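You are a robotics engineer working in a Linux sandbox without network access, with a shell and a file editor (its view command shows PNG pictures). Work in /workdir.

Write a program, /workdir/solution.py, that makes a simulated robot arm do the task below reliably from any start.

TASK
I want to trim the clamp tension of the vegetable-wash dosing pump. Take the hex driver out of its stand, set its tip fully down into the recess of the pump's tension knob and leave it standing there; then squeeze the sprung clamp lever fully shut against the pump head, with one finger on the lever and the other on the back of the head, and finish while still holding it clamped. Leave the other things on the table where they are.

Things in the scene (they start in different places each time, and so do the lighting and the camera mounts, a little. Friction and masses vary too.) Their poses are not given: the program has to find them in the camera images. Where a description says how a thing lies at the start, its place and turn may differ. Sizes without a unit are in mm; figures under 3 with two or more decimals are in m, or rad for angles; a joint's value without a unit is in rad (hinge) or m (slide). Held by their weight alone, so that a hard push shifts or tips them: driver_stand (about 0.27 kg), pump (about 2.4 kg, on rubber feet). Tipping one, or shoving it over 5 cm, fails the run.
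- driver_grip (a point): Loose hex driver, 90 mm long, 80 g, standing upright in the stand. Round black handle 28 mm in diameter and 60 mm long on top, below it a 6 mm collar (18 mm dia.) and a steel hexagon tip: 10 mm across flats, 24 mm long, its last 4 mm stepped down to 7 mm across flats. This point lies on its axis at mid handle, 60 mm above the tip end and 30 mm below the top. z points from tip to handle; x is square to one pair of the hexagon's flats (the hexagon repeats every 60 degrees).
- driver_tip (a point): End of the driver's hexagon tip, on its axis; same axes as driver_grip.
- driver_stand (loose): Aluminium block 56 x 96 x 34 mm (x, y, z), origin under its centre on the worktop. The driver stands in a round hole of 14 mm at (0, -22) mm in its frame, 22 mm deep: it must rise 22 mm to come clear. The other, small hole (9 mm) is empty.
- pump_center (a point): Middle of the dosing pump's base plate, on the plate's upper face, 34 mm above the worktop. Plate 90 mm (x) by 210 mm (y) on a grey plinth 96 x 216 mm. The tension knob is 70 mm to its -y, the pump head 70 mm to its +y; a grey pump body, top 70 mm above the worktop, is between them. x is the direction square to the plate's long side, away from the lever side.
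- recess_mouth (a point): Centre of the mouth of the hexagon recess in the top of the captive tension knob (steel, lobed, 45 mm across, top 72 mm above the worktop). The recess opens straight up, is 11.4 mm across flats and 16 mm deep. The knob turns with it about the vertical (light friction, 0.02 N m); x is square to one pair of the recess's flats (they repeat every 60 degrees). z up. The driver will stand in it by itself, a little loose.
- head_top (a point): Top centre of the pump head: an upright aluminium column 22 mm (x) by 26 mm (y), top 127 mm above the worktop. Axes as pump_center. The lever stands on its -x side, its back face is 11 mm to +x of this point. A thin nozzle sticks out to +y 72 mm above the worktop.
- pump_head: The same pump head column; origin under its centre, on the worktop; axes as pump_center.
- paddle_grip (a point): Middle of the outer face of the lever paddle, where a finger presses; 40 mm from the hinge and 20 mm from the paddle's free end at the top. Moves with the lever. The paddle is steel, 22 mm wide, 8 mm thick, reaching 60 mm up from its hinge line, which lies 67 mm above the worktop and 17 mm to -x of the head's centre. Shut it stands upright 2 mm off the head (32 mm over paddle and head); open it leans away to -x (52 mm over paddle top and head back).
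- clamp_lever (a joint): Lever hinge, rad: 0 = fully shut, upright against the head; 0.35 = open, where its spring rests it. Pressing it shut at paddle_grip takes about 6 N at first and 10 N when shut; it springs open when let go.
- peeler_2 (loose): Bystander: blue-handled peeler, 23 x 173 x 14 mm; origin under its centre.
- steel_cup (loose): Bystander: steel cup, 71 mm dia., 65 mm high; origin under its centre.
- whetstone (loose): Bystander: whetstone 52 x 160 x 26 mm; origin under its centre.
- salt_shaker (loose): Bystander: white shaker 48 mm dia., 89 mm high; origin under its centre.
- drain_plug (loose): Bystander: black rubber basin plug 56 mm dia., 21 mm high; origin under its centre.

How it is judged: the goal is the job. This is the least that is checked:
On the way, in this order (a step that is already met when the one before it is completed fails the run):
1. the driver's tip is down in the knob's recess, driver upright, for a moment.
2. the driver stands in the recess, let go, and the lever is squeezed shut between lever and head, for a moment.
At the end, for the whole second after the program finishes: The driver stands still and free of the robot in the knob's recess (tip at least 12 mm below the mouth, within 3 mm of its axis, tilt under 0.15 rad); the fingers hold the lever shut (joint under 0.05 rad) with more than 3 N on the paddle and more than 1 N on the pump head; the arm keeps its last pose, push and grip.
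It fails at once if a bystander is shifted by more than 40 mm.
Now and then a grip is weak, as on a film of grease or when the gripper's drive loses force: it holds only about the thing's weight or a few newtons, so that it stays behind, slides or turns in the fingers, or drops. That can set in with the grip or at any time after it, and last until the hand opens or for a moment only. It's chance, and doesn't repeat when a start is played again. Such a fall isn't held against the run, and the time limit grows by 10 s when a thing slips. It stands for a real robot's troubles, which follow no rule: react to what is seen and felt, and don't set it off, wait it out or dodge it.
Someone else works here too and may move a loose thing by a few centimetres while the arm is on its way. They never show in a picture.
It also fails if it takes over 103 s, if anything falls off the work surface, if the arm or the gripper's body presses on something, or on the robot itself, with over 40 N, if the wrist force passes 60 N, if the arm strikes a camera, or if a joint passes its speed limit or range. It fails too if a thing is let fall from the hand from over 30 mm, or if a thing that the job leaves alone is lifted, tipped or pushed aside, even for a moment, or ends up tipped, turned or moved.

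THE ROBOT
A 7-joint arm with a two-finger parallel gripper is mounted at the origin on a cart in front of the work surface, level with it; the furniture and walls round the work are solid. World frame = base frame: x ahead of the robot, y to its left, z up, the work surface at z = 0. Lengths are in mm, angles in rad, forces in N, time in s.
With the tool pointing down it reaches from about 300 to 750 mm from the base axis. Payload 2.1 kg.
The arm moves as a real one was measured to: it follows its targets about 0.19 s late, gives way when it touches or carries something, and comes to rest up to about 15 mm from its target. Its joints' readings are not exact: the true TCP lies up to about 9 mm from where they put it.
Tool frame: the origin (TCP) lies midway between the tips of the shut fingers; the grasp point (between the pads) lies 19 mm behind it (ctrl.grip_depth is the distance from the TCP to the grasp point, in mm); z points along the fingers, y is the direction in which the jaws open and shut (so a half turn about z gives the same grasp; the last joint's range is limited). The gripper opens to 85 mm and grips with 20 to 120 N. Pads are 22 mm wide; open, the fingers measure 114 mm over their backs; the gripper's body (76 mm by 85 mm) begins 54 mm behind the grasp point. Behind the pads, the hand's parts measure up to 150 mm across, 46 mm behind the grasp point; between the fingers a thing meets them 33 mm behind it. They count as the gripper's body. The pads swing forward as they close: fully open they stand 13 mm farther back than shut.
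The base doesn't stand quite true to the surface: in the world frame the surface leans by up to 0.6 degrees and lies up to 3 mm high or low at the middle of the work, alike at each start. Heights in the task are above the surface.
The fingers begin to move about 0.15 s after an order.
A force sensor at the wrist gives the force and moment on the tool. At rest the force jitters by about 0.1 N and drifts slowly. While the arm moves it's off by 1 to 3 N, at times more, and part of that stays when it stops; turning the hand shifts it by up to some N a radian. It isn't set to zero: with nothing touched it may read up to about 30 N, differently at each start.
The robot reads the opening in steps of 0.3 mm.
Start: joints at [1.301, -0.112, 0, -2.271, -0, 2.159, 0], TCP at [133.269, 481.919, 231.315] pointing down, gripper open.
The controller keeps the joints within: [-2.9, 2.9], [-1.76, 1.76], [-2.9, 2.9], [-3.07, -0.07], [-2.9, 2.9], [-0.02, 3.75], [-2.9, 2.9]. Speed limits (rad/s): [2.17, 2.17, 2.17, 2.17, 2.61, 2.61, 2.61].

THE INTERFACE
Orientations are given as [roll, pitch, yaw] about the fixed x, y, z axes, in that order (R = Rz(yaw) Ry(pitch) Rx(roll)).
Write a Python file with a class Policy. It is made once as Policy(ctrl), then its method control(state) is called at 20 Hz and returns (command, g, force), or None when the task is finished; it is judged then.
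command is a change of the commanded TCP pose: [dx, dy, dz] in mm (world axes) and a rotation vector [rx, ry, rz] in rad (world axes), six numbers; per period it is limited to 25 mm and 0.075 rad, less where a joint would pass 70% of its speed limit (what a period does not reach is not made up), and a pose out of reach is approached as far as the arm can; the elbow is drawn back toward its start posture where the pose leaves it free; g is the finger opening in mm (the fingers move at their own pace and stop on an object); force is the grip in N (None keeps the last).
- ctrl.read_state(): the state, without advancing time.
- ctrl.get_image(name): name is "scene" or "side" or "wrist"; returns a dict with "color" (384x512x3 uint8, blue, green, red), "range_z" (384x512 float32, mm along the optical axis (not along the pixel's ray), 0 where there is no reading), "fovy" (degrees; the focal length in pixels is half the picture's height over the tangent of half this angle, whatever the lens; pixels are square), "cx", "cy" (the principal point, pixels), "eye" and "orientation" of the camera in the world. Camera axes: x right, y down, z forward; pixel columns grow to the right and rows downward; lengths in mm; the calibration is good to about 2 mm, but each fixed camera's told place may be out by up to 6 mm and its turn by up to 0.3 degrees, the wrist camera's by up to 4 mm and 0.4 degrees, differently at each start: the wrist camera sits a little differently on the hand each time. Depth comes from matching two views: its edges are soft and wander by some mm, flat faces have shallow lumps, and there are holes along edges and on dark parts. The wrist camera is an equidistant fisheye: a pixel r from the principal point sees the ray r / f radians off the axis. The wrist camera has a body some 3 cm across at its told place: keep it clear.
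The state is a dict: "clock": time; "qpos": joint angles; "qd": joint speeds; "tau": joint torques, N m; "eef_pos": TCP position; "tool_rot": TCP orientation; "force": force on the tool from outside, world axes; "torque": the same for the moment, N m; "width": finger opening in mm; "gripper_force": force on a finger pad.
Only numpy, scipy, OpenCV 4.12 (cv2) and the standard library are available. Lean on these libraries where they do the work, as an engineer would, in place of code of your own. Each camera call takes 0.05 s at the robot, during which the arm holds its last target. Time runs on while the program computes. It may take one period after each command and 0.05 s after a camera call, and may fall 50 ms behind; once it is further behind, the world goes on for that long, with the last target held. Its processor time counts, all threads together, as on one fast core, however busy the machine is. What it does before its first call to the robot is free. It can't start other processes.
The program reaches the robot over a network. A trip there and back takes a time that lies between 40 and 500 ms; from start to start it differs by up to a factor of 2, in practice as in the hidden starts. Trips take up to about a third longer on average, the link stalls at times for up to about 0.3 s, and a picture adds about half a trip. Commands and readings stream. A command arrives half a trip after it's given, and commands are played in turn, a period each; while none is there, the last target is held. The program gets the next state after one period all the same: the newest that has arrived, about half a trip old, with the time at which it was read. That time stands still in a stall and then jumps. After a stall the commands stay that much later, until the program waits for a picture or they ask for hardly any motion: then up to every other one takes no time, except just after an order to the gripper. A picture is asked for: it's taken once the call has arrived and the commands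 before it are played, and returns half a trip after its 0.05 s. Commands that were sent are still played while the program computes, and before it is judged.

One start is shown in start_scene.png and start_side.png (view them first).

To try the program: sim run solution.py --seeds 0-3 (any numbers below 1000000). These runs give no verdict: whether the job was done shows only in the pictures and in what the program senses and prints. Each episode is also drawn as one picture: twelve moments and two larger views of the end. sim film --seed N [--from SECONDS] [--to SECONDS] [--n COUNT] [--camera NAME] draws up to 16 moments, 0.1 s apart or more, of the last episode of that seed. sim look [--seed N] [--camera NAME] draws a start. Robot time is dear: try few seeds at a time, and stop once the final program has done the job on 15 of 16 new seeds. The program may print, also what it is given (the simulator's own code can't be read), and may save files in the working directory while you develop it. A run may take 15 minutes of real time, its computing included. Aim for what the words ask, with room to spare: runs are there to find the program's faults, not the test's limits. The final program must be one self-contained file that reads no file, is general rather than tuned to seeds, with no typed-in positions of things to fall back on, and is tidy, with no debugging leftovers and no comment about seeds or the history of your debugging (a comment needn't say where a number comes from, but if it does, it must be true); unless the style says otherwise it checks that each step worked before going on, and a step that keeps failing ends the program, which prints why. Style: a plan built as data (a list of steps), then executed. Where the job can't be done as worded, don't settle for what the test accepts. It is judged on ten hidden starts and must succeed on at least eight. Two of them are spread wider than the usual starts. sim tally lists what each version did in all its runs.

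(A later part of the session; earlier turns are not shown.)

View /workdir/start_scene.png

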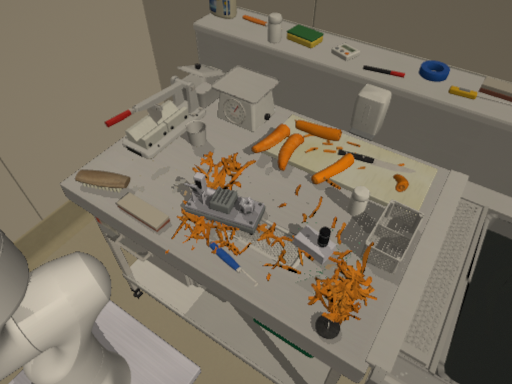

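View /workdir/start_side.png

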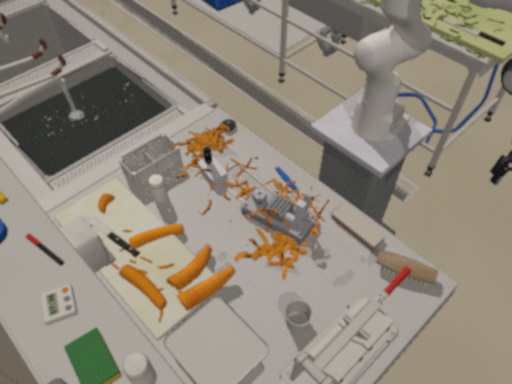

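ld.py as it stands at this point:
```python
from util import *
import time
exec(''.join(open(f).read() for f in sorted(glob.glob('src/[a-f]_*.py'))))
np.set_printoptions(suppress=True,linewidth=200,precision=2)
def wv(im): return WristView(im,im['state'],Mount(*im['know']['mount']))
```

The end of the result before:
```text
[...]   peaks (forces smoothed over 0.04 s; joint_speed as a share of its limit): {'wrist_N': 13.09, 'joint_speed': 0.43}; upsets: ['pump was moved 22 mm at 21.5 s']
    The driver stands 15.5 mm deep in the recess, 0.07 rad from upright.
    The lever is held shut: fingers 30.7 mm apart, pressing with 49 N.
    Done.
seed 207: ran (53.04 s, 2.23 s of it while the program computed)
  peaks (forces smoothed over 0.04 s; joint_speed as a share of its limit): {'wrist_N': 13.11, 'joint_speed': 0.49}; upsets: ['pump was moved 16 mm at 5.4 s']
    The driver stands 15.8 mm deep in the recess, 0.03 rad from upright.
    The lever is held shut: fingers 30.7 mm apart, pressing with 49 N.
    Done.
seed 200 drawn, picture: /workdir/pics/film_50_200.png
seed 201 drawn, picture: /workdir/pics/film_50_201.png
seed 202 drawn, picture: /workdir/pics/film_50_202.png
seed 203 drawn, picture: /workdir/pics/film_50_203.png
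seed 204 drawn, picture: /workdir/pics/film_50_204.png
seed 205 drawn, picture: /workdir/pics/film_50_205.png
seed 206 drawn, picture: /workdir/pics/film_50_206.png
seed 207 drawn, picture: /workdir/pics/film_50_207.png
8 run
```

```bash
cd /workdir; python3 - <<'E'
import re,collections
s=open('solution.py').read();c=collections.Counter(re.findall(r'\w+',s))
print([n for n in set(re.findall(r'def (\w+)',s)+re.findall(r'\b[A-Z][A-Z_]{2,}\b',s)) if c[n]<2])
E
grep -n -i -E "seed|pickle|open\(|debug|print" solution.py; sim run solution.py --seeds 208-215 | grep -v printed
```

View /workdir/pics/film_50_206.png

```text
['control', 'BORDER_CONSTANT', 'TM_CCORR', 'MORPH_CLOSE', 'MORPH_OPEN']
150:        """Best (score, place, yaw) of a shape given as (evidence map, footprint) parts."""
157:            for evidence, footprint in parts:
158:                kernel = footprint(x, y).astype(np.float32)
1083:        print(f"The driver stands {self.mouth[2] - self.driver.tip[2]:.1f} mm deep in the recess, "
1112:        print(f"The lever is held shut: fingers {arm.state['width']:.1f} mm apart, "
1151:                print(f"Giving up: '{step.name}' failed {step.tries} times, last because {failure}.")
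1154:            print(f"'{step.name}' failed: {failure}. Going back to '{back_to}'.")
1156:    print("Done.")
seed 208: ran (57.73 s, 2.3 s of it while the program computed)
  peaks (forces smoothed over 0.04 s; joint_speed as a share of its limit): {'wrist_N': 13.03, 'joint_speed': 0.59}
    The driver stands 15.1 mm deep in the recess, 0.03 rad from upright.
    The lever is held shut: fingers 30.7 mm apart, pressing with 50 N.
    Done.
seed 209: ran (47.57 s, 2.27 s of it while the program computed)
  peaks (forces smoothed over 0.04 s; joint_speed as a share of its limit): {'wrist_N': 12.95, 'joint_speed': 0.6}
    The driver stands 15.8 mm deep in the recess, 0.03 rad from upright.
    The lever is held shut: fingers 30.7 mm apart, pressing with 49 N.
    Done.
seed 210: ran (55.01 s, 2.02 s of it while the program computed)
  peaks (forces smoothed over 0.04 s; joint_speed as a share of its limit): {'wrist_N': 13.16, 'joint_speed': 0.47}; upsets: ['pump was moved 23 mm at 22.9 s']
    The driver stands 15.5 mm deep in the recess, 0.04 rad from upright.
    The lever is held shut: fingers 30.7 mm apart, pressing with 49 N.
    Done.
seed 211: ran (54.55 s, 2.48 s of it while the program computed)
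  peaks (forces smoothed over 0.04 s; joint_speed as a share of its limit): {'wrist_N': 12.97, 'joint_speed': 0.44}; upsets: ['pump was moved 22 mm at 23.2 s']
    The driver stands 15.8 mm deep in the recess, 0.03 rad from upright.
    The lever is held shut: fingers 30.7 mm apart, pressing with 49 N.
    Done.
seed 212: ran (53.63 s, 2.25 s of it while the program computed)
  peaks (forces smoothed over 0.04 s; joint_speed as a share of its limit): {'wrist_N': 13.19, 'joint_speed': 0.41}
    The driver stands 15.4 mm deep in the recess, 0.04 rad from upright.
    The lever is held shut: fingers 30.7 mm apart, pressing with 47 N.
    Done.
seed 213: ran (51.67 s, 2.34 s of it while the program computed)
  peaks (forces smoothed over 0.04 s; joint_speed as a share of its limit): {'wrist_N': 12.81, 'joint_speed': 0.55}
    The driver stands 15.6 mm deep in the recess, 0.04 rad from upright.
    The lever is held shut: fingers 30.7 mm apart, pressing with 49 N.
    Done.
seed 214: ran (54.23 s, 2.52 s of it while the program computed)
  peaks (forces smoothed over 0.04 s; joint_speed as a share of its limit): {'wrist_N': 11.74, 'joint_speed': 0.41}; upsets: ['pump was moved 24 mm at 5.8 s']
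    The driver stands 15.7 mm deep in the recess, 0.05 rad from upright.
    The lever is held shut: fingers 30.7 mm apart, pressing with 48 N.
    Done.
seed 215: ran (49.28 s, 2.13 s of it while the program computed)
  peaks (forces smoothed over 0.04 s; joint_speed as a share of its limit): {'wrist_N': 12.52, 'joint_speed': 0.4}; upsets: ['pump was moved 25 mm at 5.3 s']
    The driver stands 15.5 mm deep in the recess, 0.03 rad from upright.
    The lever is held shut: fingers 30.7 mm apart, pressing with 49 N.
    Done.
seed 208 drawn, picture: /workdir/pics/film_58_208.png
seed 209 drawn, picture: /workdir/pics/film_58_209.png
seed 210 drawn, picture: /workdir/pics/film_58_210.png
seed 211 drawn, picture: /workdir/pics/film_58_211.png
seed 212 drawn, picture: /workdir/pics/film_58_212.png
seed 213 drawn, picture: /workdir/pics/film_58_213.png
seed 214 drawn, picture: /workdir/pics/film_58_214.png
seed 215 drawn, picture: /workdir/pics/film_58_215.png
8 run
```

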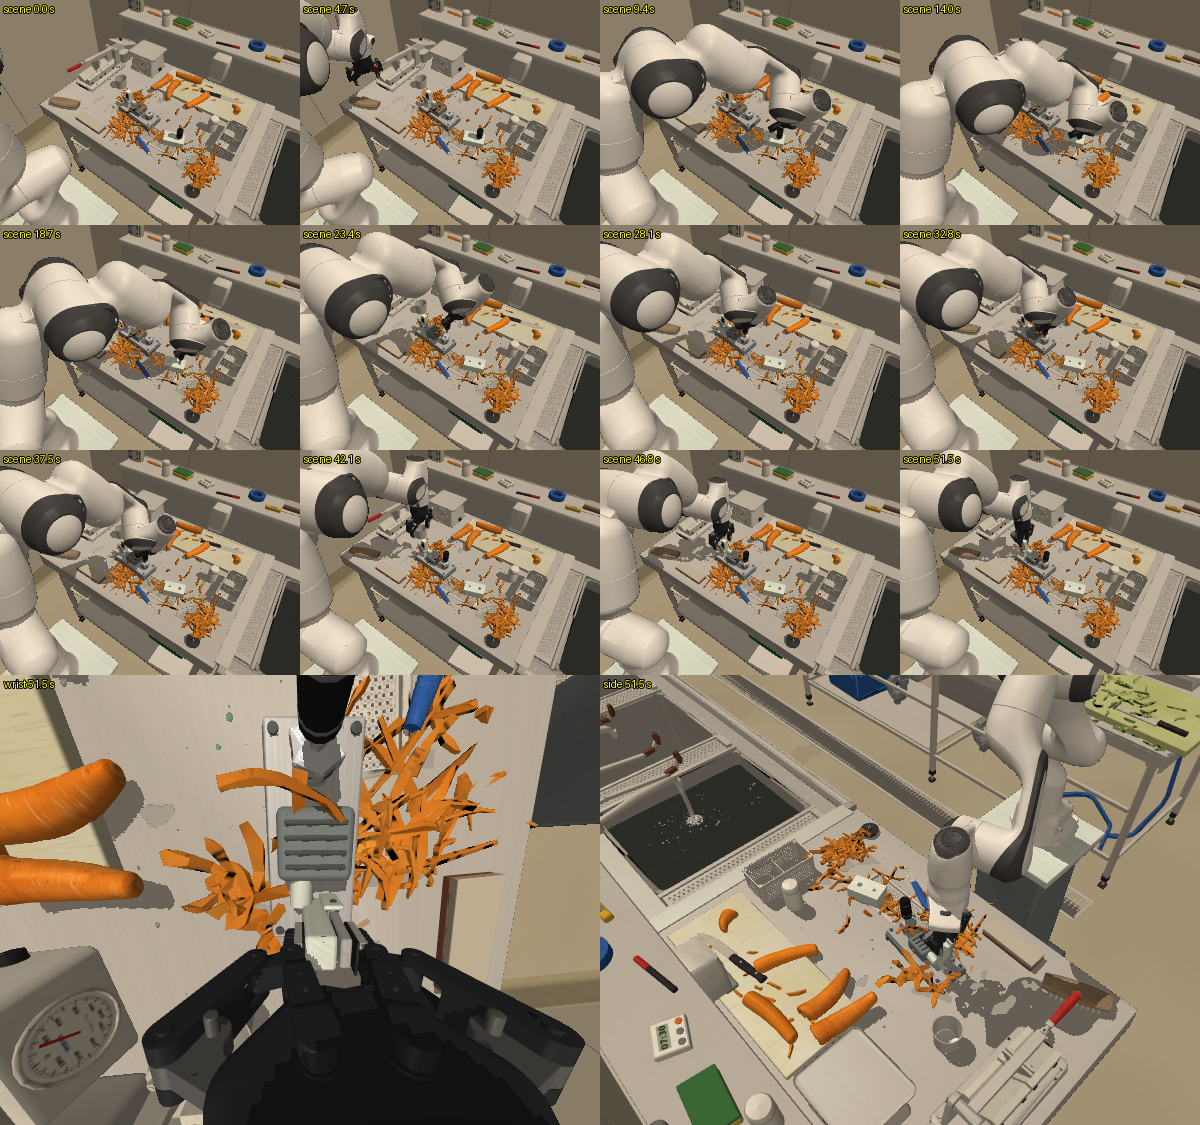

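```bash
cd /workdir; python3 - <<'E'
import cv2,glob,numpy as np
o=[cv2.resize(cv2.imread(f)[675:],None,fx=.55,fy=.55,interpolation=3) for f in sorted(glob.glob('pics/film_5[08]_2??.png'))]
o+=[o[0]*0]*2
cv2.imwrite('pics/v.png',np.vstack([np.hstack(o[i:i+3]) for i in range(0,18,3)]))
E
sim tally | tail -30
```

View /workdir/pics/v.png

```text
versions 1-6: 18 runs
version 7, dev.py: 6 runs, on seeds 4-9; peak wrist force 13 N, highest fall 0 mm, largest shift of a thing to be left alone 4 mm
version 8, droptest.py: 1 runs, on seeds 5; peak wrist force 12 N, highest fall 60 mm, largest shift of a thing to be left alone 3 mm
version 9, droptest.py: 1 runs, on seeds 6; peak wrist force 4 N, highest fall 26 mm, largest shift of a thing to be left alone 3 mm
version 10, droptest.py: 1 runs, on seeds 8; peak wrist force 12 N, highest fall 15 mm, largest shift of a thing to be left alone 7 mm
version 11, droptest.py: 1 runs, on seeds 10; peak wrist force 5 N, highest fall 56 mm, largest shift of a thing to be left alone 4 mm
version 12, droptest.py: 1 runs, on seeds 6; peak wrist force 12 N, highest fall 79 mm, largest shift of a thing to be left alone 3 mm
version 13, droptest.py: 1 runs, on seeds 11; peak wrist force 12 N, highest fall 18 mm, largest shift of a thing to be left alone 3 mm
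version 14, droptest.py: 1 runs, on seeds 11; peak wrist force 17 N, highest fall 143 mm, largest shift of a thing to be left alone 18 mm
version 15, droptest.py: 1 runs, on seeds 10; peak wrist force 12 N, highest fall 60 mm, largest shift of a thing to be left alone 3 mm
version 16, solution.py: 8 runs, on seeds 100-107; peak wrist force 13 N, highest fall 0 mm, largest shift of a thing to be left alone 3 mm
version 17, dev.py: 1 runs, on seeds 100; peak wrist force 5 N, highest fall 0 mm, largest shift of a thing to be left alone 2 mm
version 18, solution.py as it stands: 17 runs, on seeds 100,200-215; peak wrist force 13 N, highest fall 0 mm, largest shift of a thing to be left alone 4 mm
```

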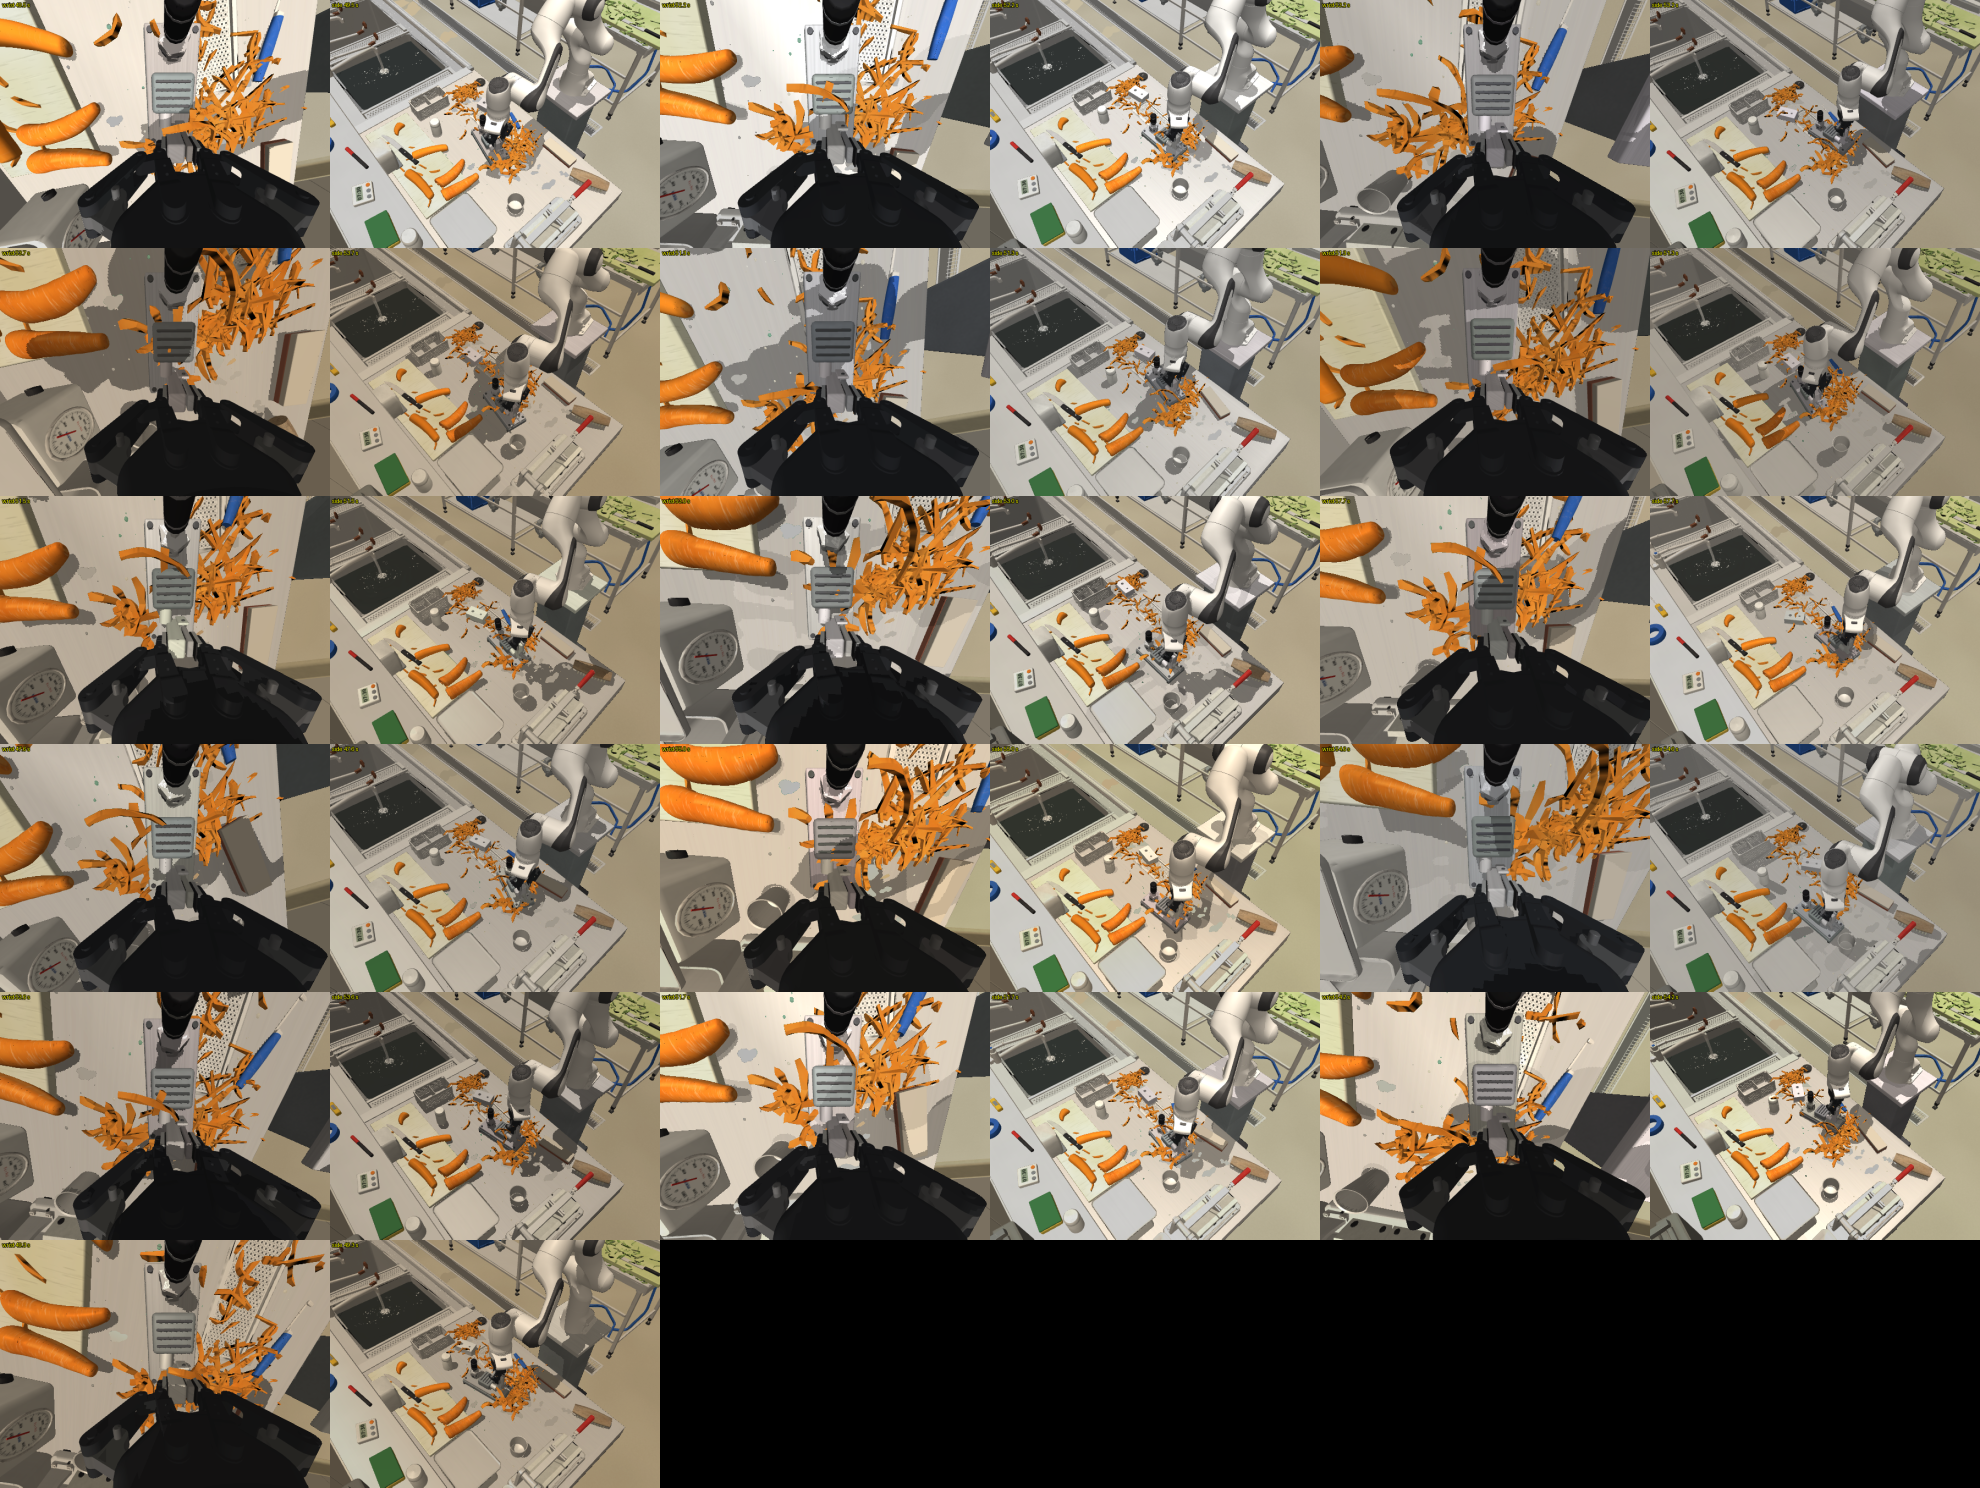

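```bash
cd /workdir; cat > v.py <<'E'
from ld import *
o=[];S=[]
for f in('6915','14655','4188','10644','15444','4159'):
    d=pickle.load(open(f'data/r_{f}.pkl','rb'));I=d['ims']
    ims=[i for i in I if i['step']=='grip driver'][:2]+[next(i for i in I if i['step']==s) for s in('lift driver','measure tip')]
    c=ims[1]['know']['driver'][0]+22*UP;row=[];out=[]
    for im in ims:
        v=wv(im);z=flat_top(v,c+[0,25,0],40)[2];g=np.mgrid[-160:160,-160:160]*.5;px=v.project(np.dstack([g[0]+c[0],g[1]+c[1]+20,0*g[0]+z]))
        m=np.uint8(sample(np.float32(v.plain&(abs(v.points[...,2]-z)<2)),px,0));m=cv2.morphologyEx(cv2.medianBlur(m,5),2,np.ones((9,9)));l,n=ndimage.label(m);m=l==1+np.bincount(l.ravel())[1:].argmax()
        r=cv2.minAreaRect(np.argwhere(m).astype(np.float32)*.5);out.append(np.r_[r[0],r[2]]);row.append(sample(v.grey,px))
    print(f,(np.array(out)-out[0]).round(1).tolist());o.append(np.hstack(row))
    L=[l for l in d['log'] if l[3] in('grip driver','lift driver')][-85:]
    t=[l[0]['clock'] for l in L];S+=[('p',t,np.clip([l[0]['eef_pos']+R(l[0]['tool_rot'])@[-34,0,41]-L[0][0]['eef_pos']-R(L[0][0]['tool_rot'])@[-34,0,41] for l in L],-6,12))]
cv2.imwrite('pics/v2.png',np.vstack(o[:4]));plot(S,'pics/v.png',H=200)
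E
python3 -W ignore v.py
```

View /workdir/pics/v.png

```text
6915 [[0.0, 0.0, 0.0], [-0.1, -1.1, 0.4], [0.2, -2.8, 0.0], [0.5, -2.7, -0.2]]
14655 [[0.0, 0.0, 0.0], [-0.4, 0.1, 0.6], [0.2, -2.2, 0.5], [-0.7, -3.1, 0.6]]
4188 [[0.0, 0.0, 0.0], [-0.4, -0.7, 1.5], [0.0, -2.7, -0.2], [0.2, -3.3, 0.9]]
10644 [[0.0, 0.0, 0.0], [0.3, -1.5, -0.8], [-0.2, -3.7, 0.2], [0.9, -3.2, 2.1]]
15444 [[0.0, 0.0, 0.0], [-0.3, -1.2, 0.9], [-0.2, -3.1, 1.0], [-0.2, -4.0, 2.0]]
4159 [[0.0, 0.0, 0.0], [-0.2, -0.4, 0.5], [0.1, -2.2, 0.0], [0.9, -3.5, -0.2]]
[ WARN:0@2.611] global loadsave.cpp:1063 imwrite_ Unsupported depth image for selected encoder is fallbacked to CV_8U.
```

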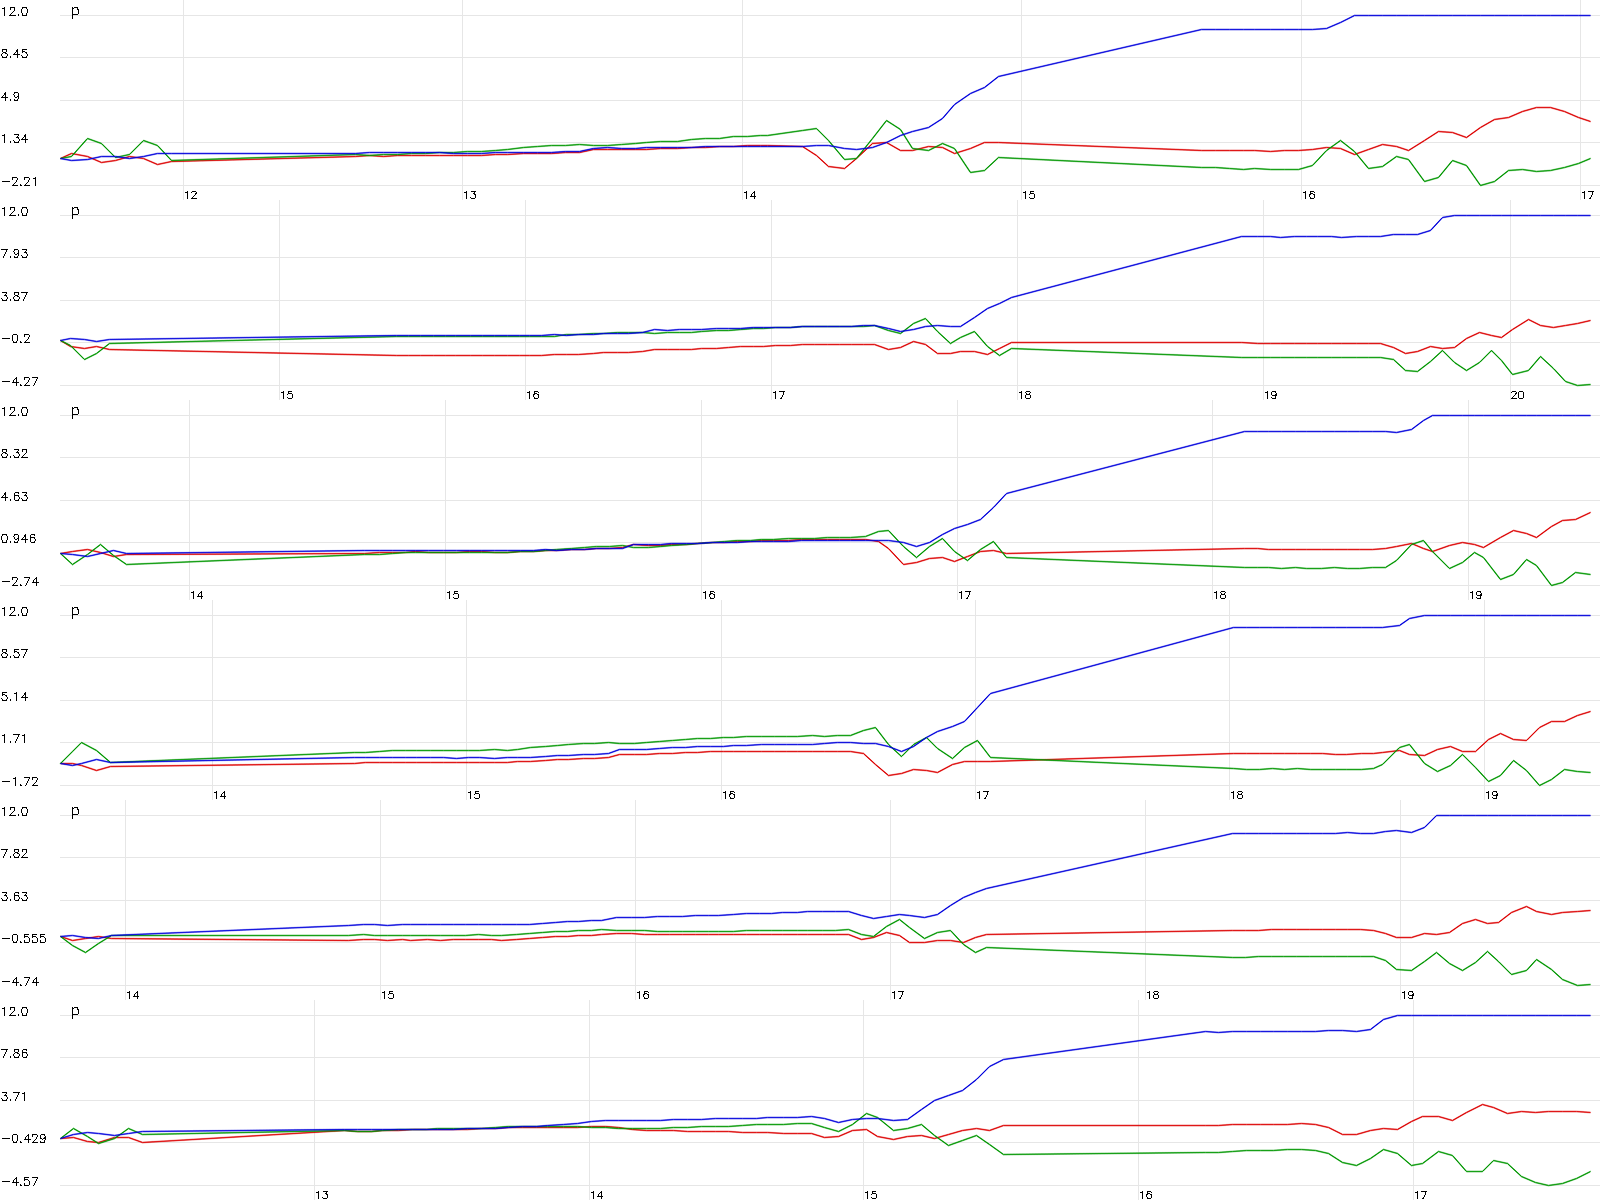

